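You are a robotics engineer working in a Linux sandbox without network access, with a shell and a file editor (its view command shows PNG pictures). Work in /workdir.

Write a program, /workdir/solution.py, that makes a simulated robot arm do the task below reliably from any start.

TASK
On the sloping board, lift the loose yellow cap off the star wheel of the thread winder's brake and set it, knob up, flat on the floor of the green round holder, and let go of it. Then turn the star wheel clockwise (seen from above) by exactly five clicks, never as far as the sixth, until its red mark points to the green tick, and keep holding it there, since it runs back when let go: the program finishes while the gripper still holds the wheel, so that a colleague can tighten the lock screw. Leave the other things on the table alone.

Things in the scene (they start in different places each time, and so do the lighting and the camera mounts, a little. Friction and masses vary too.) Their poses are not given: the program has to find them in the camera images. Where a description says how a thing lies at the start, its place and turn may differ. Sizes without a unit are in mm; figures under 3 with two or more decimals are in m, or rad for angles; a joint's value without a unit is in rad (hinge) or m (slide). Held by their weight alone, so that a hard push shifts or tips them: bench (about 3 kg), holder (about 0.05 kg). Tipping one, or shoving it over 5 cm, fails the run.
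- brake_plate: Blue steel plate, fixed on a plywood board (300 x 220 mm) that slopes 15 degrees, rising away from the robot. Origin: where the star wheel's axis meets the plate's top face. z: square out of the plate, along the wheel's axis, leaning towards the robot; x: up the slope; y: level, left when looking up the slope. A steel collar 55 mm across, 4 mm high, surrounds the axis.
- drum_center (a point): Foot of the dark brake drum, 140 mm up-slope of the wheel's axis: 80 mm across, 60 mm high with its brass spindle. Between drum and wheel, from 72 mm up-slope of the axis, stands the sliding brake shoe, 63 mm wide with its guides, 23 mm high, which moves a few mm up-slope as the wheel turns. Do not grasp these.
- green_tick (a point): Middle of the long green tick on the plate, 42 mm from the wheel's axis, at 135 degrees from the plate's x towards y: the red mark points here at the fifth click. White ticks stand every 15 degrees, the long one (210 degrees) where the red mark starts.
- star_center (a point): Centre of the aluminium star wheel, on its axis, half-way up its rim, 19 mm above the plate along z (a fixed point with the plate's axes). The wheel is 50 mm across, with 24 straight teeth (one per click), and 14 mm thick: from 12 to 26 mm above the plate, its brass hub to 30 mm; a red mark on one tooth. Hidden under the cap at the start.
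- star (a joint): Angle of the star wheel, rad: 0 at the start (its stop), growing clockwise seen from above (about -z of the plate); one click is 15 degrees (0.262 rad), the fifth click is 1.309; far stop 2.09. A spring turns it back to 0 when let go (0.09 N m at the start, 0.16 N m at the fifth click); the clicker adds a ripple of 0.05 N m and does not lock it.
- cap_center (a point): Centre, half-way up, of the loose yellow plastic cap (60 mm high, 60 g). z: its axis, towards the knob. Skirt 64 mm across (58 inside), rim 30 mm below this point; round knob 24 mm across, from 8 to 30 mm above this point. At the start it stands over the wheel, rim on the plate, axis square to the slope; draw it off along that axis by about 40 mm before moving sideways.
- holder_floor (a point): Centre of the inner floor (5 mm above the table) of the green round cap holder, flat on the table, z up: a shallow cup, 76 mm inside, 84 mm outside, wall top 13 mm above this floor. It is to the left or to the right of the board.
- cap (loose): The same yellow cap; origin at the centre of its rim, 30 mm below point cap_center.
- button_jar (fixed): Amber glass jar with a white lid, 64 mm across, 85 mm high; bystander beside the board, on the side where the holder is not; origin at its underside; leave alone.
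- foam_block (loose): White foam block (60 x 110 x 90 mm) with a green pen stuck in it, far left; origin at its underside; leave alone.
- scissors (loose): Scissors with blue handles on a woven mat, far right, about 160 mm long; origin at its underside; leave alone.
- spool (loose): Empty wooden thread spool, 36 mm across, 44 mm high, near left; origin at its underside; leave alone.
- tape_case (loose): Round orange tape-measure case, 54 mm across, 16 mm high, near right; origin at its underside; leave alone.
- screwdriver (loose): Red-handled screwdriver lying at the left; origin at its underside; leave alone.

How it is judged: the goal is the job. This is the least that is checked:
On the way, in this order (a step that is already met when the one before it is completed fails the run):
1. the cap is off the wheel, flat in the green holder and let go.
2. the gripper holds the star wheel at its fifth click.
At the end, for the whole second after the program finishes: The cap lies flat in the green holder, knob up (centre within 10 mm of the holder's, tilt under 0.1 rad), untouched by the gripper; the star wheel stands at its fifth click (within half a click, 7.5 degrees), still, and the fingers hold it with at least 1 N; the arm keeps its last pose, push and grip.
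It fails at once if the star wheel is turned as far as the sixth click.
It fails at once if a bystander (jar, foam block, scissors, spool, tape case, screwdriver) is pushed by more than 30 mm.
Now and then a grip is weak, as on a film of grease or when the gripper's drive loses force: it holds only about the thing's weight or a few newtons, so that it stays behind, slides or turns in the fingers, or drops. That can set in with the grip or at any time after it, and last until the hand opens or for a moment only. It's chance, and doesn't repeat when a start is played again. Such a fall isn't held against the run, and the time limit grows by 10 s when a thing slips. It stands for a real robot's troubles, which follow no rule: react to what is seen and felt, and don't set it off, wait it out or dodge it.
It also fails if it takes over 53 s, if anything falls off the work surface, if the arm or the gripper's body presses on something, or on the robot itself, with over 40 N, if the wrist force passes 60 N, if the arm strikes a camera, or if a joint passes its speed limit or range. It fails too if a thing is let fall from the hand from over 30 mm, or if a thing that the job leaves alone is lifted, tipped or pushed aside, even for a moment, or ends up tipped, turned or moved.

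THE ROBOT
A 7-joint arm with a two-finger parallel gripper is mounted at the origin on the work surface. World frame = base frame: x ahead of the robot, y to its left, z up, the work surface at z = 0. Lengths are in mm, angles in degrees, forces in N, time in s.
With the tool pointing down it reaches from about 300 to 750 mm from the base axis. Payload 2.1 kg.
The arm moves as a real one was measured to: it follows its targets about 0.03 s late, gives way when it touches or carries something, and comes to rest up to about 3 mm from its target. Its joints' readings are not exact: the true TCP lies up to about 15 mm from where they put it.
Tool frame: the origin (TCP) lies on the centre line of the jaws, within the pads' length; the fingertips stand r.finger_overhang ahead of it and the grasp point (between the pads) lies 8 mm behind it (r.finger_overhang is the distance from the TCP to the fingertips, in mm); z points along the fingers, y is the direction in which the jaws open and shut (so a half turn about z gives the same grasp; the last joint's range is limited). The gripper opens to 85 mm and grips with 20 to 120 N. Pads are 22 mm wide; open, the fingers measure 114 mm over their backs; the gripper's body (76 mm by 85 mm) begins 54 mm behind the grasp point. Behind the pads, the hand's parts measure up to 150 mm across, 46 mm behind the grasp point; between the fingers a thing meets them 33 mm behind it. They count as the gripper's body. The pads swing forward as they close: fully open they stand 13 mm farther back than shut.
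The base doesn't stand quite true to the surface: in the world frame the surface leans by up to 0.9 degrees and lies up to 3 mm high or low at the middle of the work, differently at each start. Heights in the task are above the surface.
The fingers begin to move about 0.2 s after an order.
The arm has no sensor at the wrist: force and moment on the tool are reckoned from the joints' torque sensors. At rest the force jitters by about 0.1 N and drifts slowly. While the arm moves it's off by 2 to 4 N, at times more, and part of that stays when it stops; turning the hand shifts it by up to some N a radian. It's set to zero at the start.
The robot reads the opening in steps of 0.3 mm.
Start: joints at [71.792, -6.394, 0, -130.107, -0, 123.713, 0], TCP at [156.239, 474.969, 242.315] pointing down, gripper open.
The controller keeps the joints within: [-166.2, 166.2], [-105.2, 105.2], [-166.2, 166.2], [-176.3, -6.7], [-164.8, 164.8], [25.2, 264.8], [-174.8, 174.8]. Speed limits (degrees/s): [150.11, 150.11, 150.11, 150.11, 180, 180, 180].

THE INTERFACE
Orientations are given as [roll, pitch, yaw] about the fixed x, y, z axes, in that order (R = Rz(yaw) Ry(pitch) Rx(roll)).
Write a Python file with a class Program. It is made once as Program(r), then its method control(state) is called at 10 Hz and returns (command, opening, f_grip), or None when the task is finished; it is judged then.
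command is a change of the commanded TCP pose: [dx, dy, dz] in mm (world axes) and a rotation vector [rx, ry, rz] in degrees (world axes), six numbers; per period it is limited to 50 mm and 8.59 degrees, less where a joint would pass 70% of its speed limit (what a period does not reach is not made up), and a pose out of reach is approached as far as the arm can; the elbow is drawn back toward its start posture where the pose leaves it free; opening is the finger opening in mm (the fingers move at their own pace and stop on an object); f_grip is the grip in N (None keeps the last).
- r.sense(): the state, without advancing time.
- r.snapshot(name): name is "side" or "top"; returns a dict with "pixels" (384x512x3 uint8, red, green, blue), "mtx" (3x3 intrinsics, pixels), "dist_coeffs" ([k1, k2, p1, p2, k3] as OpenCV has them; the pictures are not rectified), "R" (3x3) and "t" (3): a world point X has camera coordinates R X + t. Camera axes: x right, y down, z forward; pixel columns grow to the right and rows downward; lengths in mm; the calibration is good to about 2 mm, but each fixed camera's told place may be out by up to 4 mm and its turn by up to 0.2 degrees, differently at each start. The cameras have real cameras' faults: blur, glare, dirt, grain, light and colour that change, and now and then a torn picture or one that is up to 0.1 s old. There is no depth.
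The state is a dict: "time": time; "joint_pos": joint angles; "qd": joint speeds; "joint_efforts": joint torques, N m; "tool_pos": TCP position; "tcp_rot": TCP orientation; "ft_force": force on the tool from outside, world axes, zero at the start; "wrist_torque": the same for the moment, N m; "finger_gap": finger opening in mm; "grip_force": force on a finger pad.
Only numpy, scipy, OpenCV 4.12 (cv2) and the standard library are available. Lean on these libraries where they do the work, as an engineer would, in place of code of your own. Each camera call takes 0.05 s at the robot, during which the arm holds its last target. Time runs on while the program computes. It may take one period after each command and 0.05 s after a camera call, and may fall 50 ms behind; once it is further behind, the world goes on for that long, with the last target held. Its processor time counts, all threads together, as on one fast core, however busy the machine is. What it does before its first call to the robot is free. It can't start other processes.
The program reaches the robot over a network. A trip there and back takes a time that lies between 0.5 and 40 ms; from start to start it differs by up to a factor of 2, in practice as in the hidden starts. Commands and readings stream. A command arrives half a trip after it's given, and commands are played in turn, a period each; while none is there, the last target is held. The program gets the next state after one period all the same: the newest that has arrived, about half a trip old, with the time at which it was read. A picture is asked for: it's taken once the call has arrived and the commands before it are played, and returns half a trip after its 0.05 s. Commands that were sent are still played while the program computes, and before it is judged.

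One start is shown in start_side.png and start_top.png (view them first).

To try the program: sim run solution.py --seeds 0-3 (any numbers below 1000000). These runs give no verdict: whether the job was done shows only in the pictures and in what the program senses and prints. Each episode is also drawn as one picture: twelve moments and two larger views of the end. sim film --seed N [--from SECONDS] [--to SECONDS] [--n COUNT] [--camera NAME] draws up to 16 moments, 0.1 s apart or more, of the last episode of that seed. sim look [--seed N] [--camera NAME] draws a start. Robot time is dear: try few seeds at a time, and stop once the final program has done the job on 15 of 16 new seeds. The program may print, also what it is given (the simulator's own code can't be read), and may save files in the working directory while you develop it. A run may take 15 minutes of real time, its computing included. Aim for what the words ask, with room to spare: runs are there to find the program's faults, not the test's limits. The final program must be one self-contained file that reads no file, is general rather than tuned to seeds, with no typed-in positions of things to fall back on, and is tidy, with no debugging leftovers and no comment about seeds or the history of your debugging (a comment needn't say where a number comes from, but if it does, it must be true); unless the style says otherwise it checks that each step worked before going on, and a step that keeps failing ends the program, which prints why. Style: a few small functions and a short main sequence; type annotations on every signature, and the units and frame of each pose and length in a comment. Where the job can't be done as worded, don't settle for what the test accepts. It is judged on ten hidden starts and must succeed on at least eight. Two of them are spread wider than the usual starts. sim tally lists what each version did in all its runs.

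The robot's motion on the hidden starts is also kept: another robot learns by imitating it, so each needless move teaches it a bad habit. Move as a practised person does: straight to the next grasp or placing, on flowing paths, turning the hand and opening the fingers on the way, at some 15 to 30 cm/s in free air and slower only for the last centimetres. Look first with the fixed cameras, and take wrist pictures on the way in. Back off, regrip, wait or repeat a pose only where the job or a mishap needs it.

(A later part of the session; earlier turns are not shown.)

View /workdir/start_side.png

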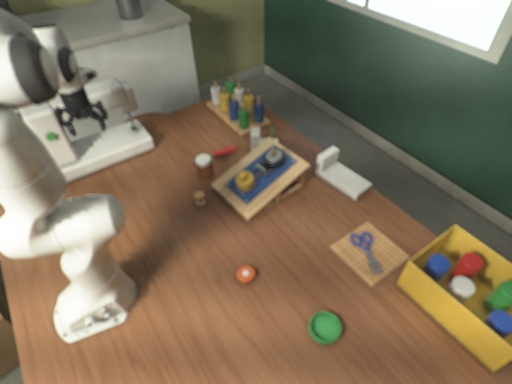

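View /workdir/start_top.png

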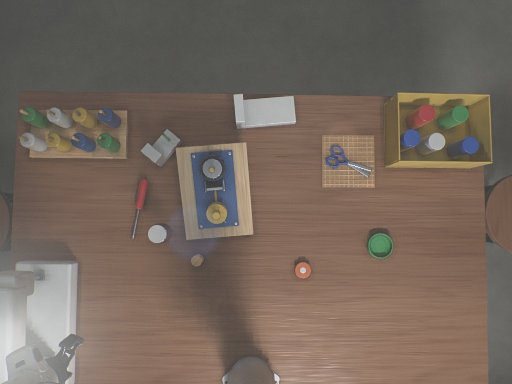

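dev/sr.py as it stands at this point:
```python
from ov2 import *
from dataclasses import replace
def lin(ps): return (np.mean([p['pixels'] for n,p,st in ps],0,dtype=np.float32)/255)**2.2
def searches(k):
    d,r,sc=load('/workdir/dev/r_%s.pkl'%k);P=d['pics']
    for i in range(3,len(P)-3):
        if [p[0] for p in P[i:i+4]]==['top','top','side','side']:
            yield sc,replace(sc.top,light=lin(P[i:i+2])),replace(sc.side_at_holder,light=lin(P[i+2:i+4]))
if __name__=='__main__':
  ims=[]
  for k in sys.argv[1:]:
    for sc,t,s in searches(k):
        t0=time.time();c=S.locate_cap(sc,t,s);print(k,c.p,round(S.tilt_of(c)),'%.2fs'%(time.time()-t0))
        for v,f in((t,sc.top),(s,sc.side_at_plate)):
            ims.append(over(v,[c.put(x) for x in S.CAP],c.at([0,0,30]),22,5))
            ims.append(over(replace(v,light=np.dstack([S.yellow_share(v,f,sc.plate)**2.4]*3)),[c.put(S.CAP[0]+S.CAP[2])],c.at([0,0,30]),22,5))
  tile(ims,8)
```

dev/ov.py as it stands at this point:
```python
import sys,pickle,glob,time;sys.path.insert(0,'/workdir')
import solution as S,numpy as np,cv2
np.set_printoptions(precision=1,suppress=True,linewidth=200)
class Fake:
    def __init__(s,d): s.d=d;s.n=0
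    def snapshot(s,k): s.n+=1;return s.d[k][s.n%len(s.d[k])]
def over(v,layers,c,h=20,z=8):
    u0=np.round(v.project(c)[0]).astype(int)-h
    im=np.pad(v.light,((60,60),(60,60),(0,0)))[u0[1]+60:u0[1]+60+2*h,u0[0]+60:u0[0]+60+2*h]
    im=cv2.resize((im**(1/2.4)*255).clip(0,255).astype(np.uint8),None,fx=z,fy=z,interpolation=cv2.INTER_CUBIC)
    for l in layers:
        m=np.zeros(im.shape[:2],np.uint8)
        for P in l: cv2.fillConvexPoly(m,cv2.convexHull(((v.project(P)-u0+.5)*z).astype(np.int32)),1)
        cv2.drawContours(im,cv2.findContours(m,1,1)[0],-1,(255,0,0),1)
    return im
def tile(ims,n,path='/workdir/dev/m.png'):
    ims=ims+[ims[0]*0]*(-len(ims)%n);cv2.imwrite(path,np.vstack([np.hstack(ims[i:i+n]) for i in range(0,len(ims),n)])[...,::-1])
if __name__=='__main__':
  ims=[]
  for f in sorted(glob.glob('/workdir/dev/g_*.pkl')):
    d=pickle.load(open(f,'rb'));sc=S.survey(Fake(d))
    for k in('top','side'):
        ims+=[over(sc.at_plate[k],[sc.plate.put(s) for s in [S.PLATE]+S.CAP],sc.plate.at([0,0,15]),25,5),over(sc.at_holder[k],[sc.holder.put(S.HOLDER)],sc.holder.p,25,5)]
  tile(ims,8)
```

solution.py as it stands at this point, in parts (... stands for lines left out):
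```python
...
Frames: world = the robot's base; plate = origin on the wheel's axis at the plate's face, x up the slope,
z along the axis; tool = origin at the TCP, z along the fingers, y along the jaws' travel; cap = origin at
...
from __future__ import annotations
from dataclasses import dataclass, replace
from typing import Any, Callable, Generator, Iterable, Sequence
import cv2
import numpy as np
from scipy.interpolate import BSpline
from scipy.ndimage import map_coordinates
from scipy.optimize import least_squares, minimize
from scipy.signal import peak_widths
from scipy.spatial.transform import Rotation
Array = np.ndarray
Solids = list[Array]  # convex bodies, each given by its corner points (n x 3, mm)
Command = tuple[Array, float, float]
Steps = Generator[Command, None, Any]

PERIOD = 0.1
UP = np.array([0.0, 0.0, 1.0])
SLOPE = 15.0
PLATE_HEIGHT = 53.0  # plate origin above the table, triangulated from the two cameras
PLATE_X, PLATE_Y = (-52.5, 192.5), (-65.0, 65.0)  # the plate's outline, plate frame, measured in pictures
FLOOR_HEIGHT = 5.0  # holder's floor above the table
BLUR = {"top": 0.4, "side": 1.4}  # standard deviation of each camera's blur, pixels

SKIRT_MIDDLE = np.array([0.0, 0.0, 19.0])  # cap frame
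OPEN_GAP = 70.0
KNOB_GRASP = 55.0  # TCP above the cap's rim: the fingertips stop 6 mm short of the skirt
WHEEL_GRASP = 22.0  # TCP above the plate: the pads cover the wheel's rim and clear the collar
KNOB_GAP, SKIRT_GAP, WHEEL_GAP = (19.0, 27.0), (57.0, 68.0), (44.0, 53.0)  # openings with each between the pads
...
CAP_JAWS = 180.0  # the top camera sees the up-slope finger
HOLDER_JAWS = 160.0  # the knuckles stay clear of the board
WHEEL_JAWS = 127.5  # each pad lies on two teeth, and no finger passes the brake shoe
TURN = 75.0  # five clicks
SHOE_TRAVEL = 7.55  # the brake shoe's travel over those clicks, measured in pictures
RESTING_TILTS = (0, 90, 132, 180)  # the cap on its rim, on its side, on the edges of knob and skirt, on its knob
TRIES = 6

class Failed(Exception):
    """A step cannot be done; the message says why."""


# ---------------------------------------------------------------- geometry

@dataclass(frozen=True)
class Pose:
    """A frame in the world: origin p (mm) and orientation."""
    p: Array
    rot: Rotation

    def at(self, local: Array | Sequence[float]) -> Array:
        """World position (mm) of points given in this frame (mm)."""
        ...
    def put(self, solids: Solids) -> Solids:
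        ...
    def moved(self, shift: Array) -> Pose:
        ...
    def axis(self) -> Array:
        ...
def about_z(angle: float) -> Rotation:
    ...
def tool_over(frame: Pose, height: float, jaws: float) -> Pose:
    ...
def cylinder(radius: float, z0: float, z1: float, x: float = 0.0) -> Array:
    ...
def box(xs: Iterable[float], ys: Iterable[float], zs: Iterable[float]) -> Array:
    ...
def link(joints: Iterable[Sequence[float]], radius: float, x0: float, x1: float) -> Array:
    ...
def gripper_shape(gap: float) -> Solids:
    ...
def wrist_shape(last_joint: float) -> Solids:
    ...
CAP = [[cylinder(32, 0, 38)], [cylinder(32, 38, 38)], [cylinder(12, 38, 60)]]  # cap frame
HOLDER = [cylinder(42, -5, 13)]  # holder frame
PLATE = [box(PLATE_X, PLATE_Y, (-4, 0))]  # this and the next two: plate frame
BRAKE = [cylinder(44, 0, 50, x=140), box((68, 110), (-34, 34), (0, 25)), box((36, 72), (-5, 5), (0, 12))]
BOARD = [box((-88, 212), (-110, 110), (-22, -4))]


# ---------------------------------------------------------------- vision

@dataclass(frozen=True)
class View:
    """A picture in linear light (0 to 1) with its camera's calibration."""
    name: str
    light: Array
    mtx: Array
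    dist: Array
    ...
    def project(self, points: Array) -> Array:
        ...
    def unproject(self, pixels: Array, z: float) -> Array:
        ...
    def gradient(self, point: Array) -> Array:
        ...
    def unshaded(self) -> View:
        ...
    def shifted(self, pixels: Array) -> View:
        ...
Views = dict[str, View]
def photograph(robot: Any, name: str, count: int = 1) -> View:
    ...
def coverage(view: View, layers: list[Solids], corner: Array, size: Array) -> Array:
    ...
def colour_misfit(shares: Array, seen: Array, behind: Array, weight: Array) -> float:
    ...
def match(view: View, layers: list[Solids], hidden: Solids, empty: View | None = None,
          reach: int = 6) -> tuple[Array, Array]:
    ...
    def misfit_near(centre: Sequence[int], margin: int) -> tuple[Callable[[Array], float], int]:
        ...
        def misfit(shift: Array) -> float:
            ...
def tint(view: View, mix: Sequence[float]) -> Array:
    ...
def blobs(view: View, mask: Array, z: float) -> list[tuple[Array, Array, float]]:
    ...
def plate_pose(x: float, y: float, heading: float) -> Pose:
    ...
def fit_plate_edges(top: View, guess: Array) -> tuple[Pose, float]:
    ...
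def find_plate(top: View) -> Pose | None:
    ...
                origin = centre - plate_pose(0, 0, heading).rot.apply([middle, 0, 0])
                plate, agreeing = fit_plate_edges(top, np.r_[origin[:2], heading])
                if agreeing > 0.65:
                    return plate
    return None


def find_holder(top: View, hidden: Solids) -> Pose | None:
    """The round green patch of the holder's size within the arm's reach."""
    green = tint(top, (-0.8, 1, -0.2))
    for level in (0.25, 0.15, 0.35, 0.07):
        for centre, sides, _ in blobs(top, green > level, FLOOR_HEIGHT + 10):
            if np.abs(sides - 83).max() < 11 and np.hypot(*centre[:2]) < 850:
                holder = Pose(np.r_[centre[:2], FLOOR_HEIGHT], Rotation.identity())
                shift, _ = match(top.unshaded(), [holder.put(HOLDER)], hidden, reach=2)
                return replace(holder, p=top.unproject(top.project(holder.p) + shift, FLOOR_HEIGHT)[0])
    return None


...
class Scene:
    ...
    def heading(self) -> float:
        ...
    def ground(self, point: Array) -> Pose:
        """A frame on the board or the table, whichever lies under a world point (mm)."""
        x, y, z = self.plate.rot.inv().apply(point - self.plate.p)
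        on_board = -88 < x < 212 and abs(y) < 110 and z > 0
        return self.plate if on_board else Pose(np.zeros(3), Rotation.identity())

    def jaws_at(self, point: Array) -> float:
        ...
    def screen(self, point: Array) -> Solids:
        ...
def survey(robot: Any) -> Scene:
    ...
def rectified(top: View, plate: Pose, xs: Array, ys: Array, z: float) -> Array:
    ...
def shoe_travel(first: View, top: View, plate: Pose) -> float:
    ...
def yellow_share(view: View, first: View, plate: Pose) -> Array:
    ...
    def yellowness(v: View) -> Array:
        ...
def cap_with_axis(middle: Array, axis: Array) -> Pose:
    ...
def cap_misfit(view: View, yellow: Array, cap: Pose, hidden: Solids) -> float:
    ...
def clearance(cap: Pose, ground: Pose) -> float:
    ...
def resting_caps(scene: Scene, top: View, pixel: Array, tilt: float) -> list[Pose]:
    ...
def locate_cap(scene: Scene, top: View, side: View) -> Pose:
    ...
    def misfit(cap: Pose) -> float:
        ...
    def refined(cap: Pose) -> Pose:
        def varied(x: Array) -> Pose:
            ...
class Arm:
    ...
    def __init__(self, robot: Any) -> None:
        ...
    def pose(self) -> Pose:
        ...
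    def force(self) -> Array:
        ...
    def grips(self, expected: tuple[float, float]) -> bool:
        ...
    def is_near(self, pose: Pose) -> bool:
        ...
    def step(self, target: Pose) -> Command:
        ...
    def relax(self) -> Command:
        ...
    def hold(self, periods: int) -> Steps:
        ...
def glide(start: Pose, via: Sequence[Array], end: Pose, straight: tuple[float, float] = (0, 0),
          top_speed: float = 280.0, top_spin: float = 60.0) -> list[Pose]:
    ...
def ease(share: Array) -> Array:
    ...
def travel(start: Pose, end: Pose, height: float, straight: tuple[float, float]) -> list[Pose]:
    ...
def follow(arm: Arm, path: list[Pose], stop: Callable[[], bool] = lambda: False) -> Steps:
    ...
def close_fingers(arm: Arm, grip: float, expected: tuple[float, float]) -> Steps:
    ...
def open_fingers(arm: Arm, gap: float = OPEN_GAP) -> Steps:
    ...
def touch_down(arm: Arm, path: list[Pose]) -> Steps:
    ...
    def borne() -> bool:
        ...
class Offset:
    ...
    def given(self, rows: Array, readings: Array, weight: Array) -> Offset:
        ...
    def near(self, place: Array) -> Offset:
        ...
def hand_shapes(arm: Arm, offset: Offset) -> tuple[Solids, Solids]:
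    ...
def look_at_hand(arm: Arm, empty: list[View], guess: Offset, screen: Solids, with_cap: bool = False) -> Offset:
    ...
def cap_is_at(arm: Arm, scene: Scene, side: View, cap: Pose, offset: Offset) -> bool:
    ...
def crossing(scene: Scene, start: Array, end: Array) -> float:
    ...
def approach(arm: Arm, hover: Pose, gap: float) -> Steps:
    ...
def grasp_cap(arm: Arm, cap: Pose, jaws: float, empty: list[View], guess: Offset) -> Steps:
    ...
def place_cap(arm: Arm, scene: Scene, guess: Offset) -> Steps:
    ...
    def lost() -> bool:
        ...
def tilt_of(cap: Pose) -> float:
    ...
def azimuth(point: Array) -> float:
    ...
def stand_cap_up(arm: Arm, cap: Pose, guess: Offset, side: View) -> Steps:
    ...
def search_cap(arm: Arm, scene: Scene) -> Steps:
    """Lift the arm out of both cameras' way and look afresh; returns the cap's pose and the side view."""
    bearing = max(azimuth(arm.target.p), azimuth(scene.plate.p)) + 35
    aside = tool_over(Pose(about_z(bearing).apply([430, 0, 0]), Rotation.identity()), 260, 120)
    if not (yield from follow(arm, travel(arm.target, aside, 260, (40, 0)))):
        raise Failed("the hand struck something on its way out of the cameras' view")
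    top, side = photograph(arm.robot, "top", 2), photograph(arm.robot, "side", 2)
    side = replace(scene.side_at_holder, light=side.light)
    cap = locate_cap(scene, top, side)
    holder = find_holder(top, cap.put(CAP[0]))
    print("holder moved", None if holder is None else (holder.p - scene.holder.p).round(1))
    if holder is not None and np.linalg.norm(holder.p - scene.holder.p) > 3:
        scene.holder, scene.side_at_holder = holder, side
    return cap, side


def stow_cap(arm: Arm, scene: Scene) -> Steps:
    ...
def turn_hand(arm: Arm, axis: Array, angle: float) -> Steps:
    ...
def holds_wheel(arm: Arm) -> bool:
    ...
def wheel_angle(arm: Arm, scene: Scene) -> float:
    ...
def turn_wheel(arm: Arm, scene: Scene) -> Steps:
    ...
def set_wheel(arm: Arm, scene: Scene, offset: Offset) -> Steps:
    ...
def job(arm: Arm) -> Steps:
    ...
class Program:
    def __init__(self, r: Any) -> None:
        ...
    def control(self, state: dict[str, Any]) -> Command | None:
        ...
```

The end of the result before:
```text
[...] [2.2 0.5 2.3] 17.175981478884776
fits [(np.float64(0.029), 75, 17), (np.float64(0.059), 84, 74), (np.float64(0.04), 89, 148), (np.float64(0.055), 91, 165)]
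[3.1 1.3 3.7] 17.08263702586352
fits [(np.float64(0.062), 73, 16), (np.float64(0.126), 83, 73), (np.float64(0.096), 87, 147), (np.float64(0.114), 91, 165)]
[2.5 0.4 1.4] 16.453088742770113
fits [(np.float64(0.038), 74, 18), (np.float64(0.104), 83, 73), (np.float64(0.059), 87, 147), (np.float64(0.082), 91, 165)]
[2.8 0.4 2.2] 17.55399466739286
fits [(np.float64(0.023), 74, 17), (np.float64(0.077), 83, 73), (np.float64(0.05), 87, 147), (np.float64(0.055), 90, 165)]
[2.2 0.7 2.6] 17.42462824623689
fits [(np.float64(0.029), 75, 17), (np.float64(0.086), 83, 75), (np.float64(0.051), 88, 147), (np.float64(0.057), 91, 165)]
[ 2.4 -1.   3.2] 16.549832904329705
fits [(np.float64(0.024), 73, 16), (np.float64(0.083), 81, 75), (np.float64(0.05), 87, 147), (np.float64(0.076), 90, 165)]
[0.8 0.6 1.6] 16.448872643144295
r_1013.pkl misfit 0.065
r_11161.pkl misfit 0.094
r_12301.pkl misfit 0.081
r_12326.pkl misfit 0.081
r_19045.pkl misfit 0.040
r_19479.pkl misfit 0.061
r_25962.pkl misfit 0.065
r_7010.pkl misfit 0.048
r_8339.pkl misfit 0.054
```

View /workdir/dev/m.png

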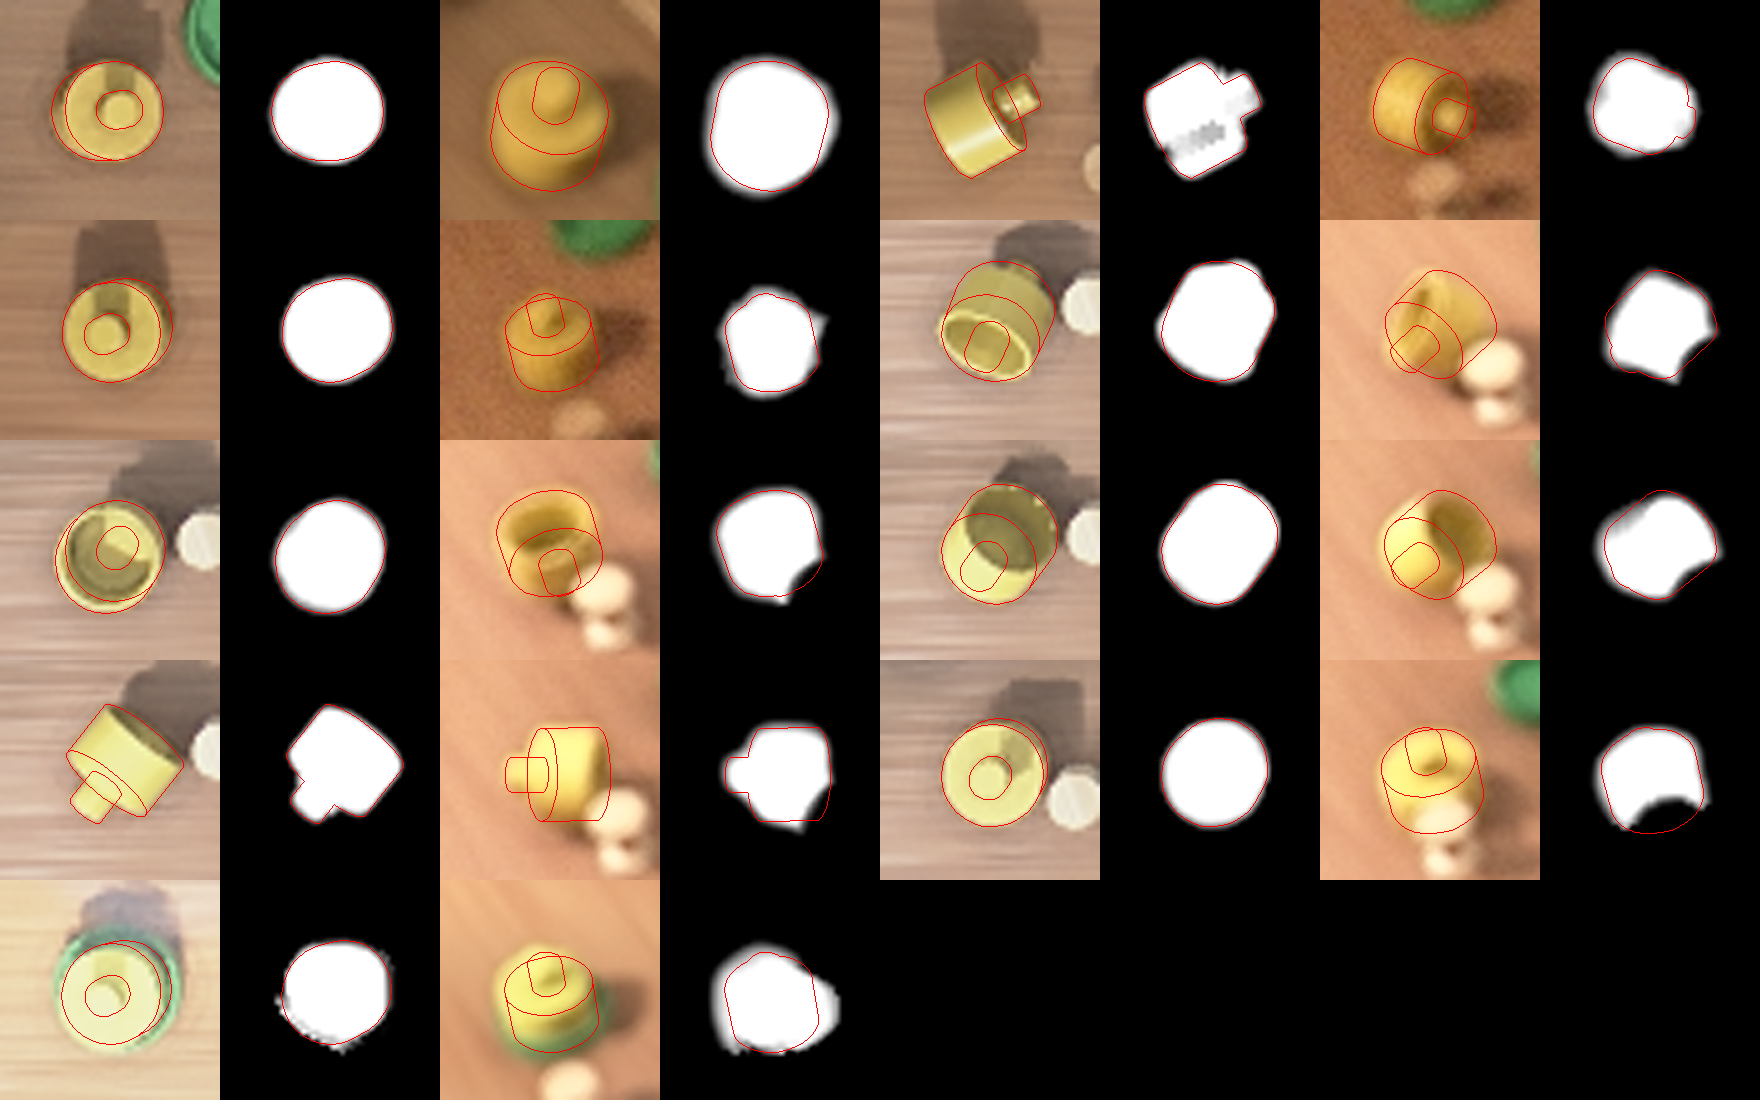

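```bash
cd /workdir; python3 - <<'E'
s=open('solution.py').read()
def rep(a,b):
    global s
    assert a in s,a
    s=s.replace(a,b)
def between(a,b,new):
    global s
    i=s.index(a);j=s.index(b,i);s=s[:i]+new+s[j:]
between("def find_holder","@dataclass\nclass Scene",'''def fit_holder(top: View, guess: Array, hidden: Solids, reach: int) -> Pose:
    """The holder's pose from its outline within `reach` pixels of a guess at its floor (world, mm)."""
    shift, _ = match(top.unshaded(), [Pose(guess, LEVEL).put(HOLDER)], hidden, reach=reach)
    return Pose(top.unproject(top.project(guess) + shift, FLOOR_HEIGHT)[0], LEVEL)


def find_holder(top: View, hidden: Solids) -> Pose | None:
    """The round green patch of the holder's size within the arm's reach."""
    green = tint(top, (-0.8, 1, -0.2))
    for level in (0.25, 0.15, 0.35, 0.07):
        for centre, sides, _ in blobs(top, green > level, FLOOR_HEIGHT + 10):
            if np.abs(sides - 83).max() < 11 and np.hypot(*centre[:2]) < 850:
                return fit_holder(top, np.r_[centre[:2], FLOOR_HEIGHT], hidden, 2)
    return None


''')
s=s.replace("Rotation.identity()","LEVEL").replace("SLOPE = 15.0","LEVEL = Rotation.identity()\nSLOPE = 15.0")
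between("    holder = find_holder(top, cap.put","        scene.holder, scene.side",'''    hidden = cap.put(CAP[0] + CAP[2])
    holder = find_holder(top, hidden) or fit_holder(top, scene.holder.p, hidden, 8)
    print("holder moved", (holder.p - scene.holder.p).round(1))
    if np.linalg.norm(holder.p - scene.holder.p) > 3:
''')
open('solution.py','w').write(s)
E
cd dev; python3 - <<'E'
from sr import *
for sc,t,s in searches('23719'):
    c=S.locate_cap(sc,t,s);h=c.put(S.CAP[0]+S.CAP[2]);print(sc.holder.p,S.find_holder(t,h),S.fit_holder(t,sc.holder.p,h,8).p,c.p)
E
cat > grab2.py <<'E'
import pickle
class Program:
    def __init__(s,r):
        d={'top':[r.snapshot('top') for _ in range(2)],'side':[r.snapshot('side')]}
        pickle.dump(d,open('/workdir/dev/s_%d.pkl'%int(abs(d['top'][0]['t'][0])*1000),'wb'))
    def control(s,st): return None
E
cd ..; sim run dev/grab2.py --seeds 100-115 | tail -1;  sim run dev/grab2.py --seeds 116-131 | tail -1; cd dev; cat > t3.py <<'E'
from ov import *
ims=[]
for f in sorted(glob.glob('s_*.pkl')):
    d=pickle.load(open(f,'rb'));m=d['side'][0]['mtx']
    try: sc=S.survey(Fake(d))
    except S.Failed as e: print(f,e);cv2.imwrite('fail_%s.png'%f,d['top'][0]['pixels'][...,::-1]);continue
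    print(f.ljust(12),sc.plate.p,round(sc.heading),sc.holder.p,sc.plate.rot.inv().apply(sc.holder.p-sc.plate.p),(sc.side_at_plate.mtx-m)[:2,2],(sc.side_at_holder.mtx-sc.side_at_plate.mtx)[:2,2],S.fit_plate_edges(sc.top,np.r_[sc.plate.p[:2],sc.heading])[1])
    for a,b in((sc.top,sc.top),(sc.side_at_plate,sc.side_at_holder)):
        ims+=[over(a,[sc.plate.put(s) for s in [S.PLATE]+S.CAP],sc.plate.at([0,0,15]),21,4),over(b,[sc.holder.put(S.HOLDER)],sc.holder.p,21,4)]
tile(ims,12)
E
python3 t3.py
```

View /workdir/dev/m.png

```text
fits [(np.float64(0.057), 21, 2), (np.float64(0.095), 31, 93), (np.float64(0.097), 34, 132), (np.float64(0.098), 39, 178)]
[344.  257.8   5. ] None [378.6 250.7   5. ] [331.  262.8   1.7]
16 run
16 run
s_10374.pkl  [569.6 103.4  53. ] 23 [ 374.3 -291.7    5. ] [-334.3 -288.3   39.9] [1.  1.2] [ 0.3 -0.1] 1.0
s_1074.pkl   [515.8  95.5  53. ] 35 [439.5 365.4   5. ] [ 77.6 264.5 -70.5] [ 0.9 -1.8] [-0.3 -0.2] 1.0
s_12982.pkl  [554.7  -4.9  53. ] 8 [429.9 187.2   5. ] [-107.6  206.8  -20.9] [-0.8  1.5] [-0.8 -0.7] 1.0
s_14524.pkl  [472.6  53.8  53. ] 8 [ 509.9 -436.4    5. ] [ -43.1 -490.5  -38.1] [-0.2  0.1] [-0.1 -1.6] 1.0
s_14571.pkl  [546.2 -13.4  53. ] -30 [ 426.5 -303.1    5. ] [  27.5 -310.7  -57.1] [0.7 0.2] [-0.5 -1.3] 1.0
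s_1516.pkl   [483.6  19.2  53. ] 20 [411.5 398.2   5. ] [ 47.5 380.7 -62.4] [0.1 0.3] [ 0.6 -0.7] 1.0
s_1624.pkl   [551.5  53.7  53. ] -6 [448.  328.6   5. ] [-141.4  261.6  -11.8] [0.7 0.9] [0.5 0.7] 1.0
s_17339.pkl  [547.8 -54.8  53. ] -22 [ 395.  -386.6    5. ] [ -31.6 -364.7  -41.2] [0.1 0.4] [0.5 0.2] 1.0
s_18177.pkl  [560.6 115.3  53. ] 24 [553.  309.6   5. ] [ 57.1 180.7 -65. ] [-0.3  1.4] [ 0.4 -0. ] 1.0
s_21423.pkl  [506.5 -56.   53. ] 12 [ 563.6 -251.     5. ] [   3.3 -202.6  -50.6] [2.2 0.1] [ 0.7 -0.6] 1.0
s_2164.pkl   [456.5 -73.8  53. ] 20 [583.8 260.1   5. ] [ 211.8  271.7 -106.4] [-0.1  1.1] [ 0.  -0.5] 1.0
s_22332.pkl  [542.1 -71.9  53. ] 22 [465.4 401.4   5. ] [ 87.8 468.  -73.2] [ 1.3 -0.1] [ 0.2 -0.6] 1.0
s_22347.pkl  [463.6  11.6  53. ] 0 [ 407.7 -311.5    5. ] [ -69.  -322.6  -31.2] [ 1.5 -0.7] [ 0.4 -0.8] 1.0
s_2263.pkl   [505.7   1.8  53. ] 10 [491.  229.2   5. ] [ 11.  226.5 -52.6] [ 0.  -1.3] [-0.6  0.3] 1.0
s_23604.pkl  [544.9  85.7  53. ] 19 [ 525.7 -199.1    5. ] [-119.6 -263.   -17.6] [ 0.6 -0.5] [ 0.9 -0.7] 1.0
s_24548.pkl  [548.3   6.5  53. ] -12 [ 421.9 -374.2    5. ] [ -55.7 -398.6  -34.8] [-1.3 -1.9] [-1.2 -2.7] 1.0
s_26412.pkl  [494.1  68.4  53. ] 12 [ 496.4 -356.     5. ] [ -94.4 -415.8  -24.4] [-2.8  1.5] [-1.  -0.1] 1.0
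s_28696.pkl  [449.2  16.7  53. ] 9 [ 478.6 -352.     5. ] [ -38.  -368.9  -39.5] [-0.3  0.7] [ 0.1 -0.4] 1.0
s_28820.pkl  [477.  -18.4  53. ] -28 [602.9 221.4   5. ] [-12.  270.8 -46.5] [ 1.6 -0.8] [0.1 0.3] 1.0
s_29287.pkl  [553.6  64.4  53. ] 21 [ 555.5 -308.9    5. ] [-140.  -349.1  -12.2] [-0.  -0.4] [-0.8 -0.4] 1.0
s_30345.pkl  [544.1 -42.6  53. ] -14 [ 555.9 -344.6    5. ] [  70.6 -289.6  -68.6] [-1.4  0.2] [0.6 0.2] 1.0
s_30988.pkl  [488.3 121.8  53. ] -21 [504.5 343.3   5. ] [-76.1 212.1 -29.3] [ 0.4 -0.6] [ 0.1 -0.1] 1.0
s_39941.pkl  [481.6  90.5  53. ] 17 [ 429.4 -428.3    5. ] [-207.9 -480.5    6. ] [-0.5 -0.9] [0.2 0.3] 1.0
s_46269.pkl  [563.2  12.4  53. ] -9 [ 478.7 -295.3    5. ] [ -47.2 -317.   -37. ] [2.1 0.1] [ 0.1 -0.3] 1.0
s_4970.pkl   [505.2  72.9  53. ] -2 [ 516.2 -316.2    5. ] [   8.7 -388.6  -52. ] [-1.3 -2.6] [ 0.9 -0.6] 1.0
s_5368.pkl   [582.8 -52.1  53. ] 21 [ 465.1 -368.1    5. ] [-227.2 -253.5   11.2] [-1.3  0.8] [ 0.3 -1.6] 1.0
s_5640.pkl   [521.8 -30.3  53. ] 11 [ 514.4 -271.8    5. ] [ -62.4 -236.   -33. ] [-0.2  0.8] [-0.2 -0.4] 1.0
s_6233.pkl   [457.5  -7.4  53. ] -28 [ 514.4 -372.6    5. ] [ 200.5 -296.6 -103.4] [-1.1 -0.4] [0.7 1. ] 1.0
s_6862.pkl   [566.2  34.4  53. ] 8 [ 534.3 -322.3    5. ] [ -89.8 -349.   -25.6] [-1.1 -2.8] [ 1.2 -1. ] 1.0
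s_7474.pkl   [480.5  78.   53. ] 21 [ 515.7 -235.5    5. ] [ -88.4 -305.6  -26. ] [-4.7  6.5] [ 3.6 -3.2] 0.6625
s_8561.pkl   [572.2 -49.2  53. ] -7 [604.5 372.7   5. ] [-33.4 422.5 -40.7] [-1.4  0.5] [-0.2  0.2] 1.0
s_948.pkl    [539.9  92.   53. ] 0 [ 477.7 -397.6    5. ] [ -70.5 -489.9  -30.8] [-1.3  0.2] [-0.2 -1.7] 1.0
```

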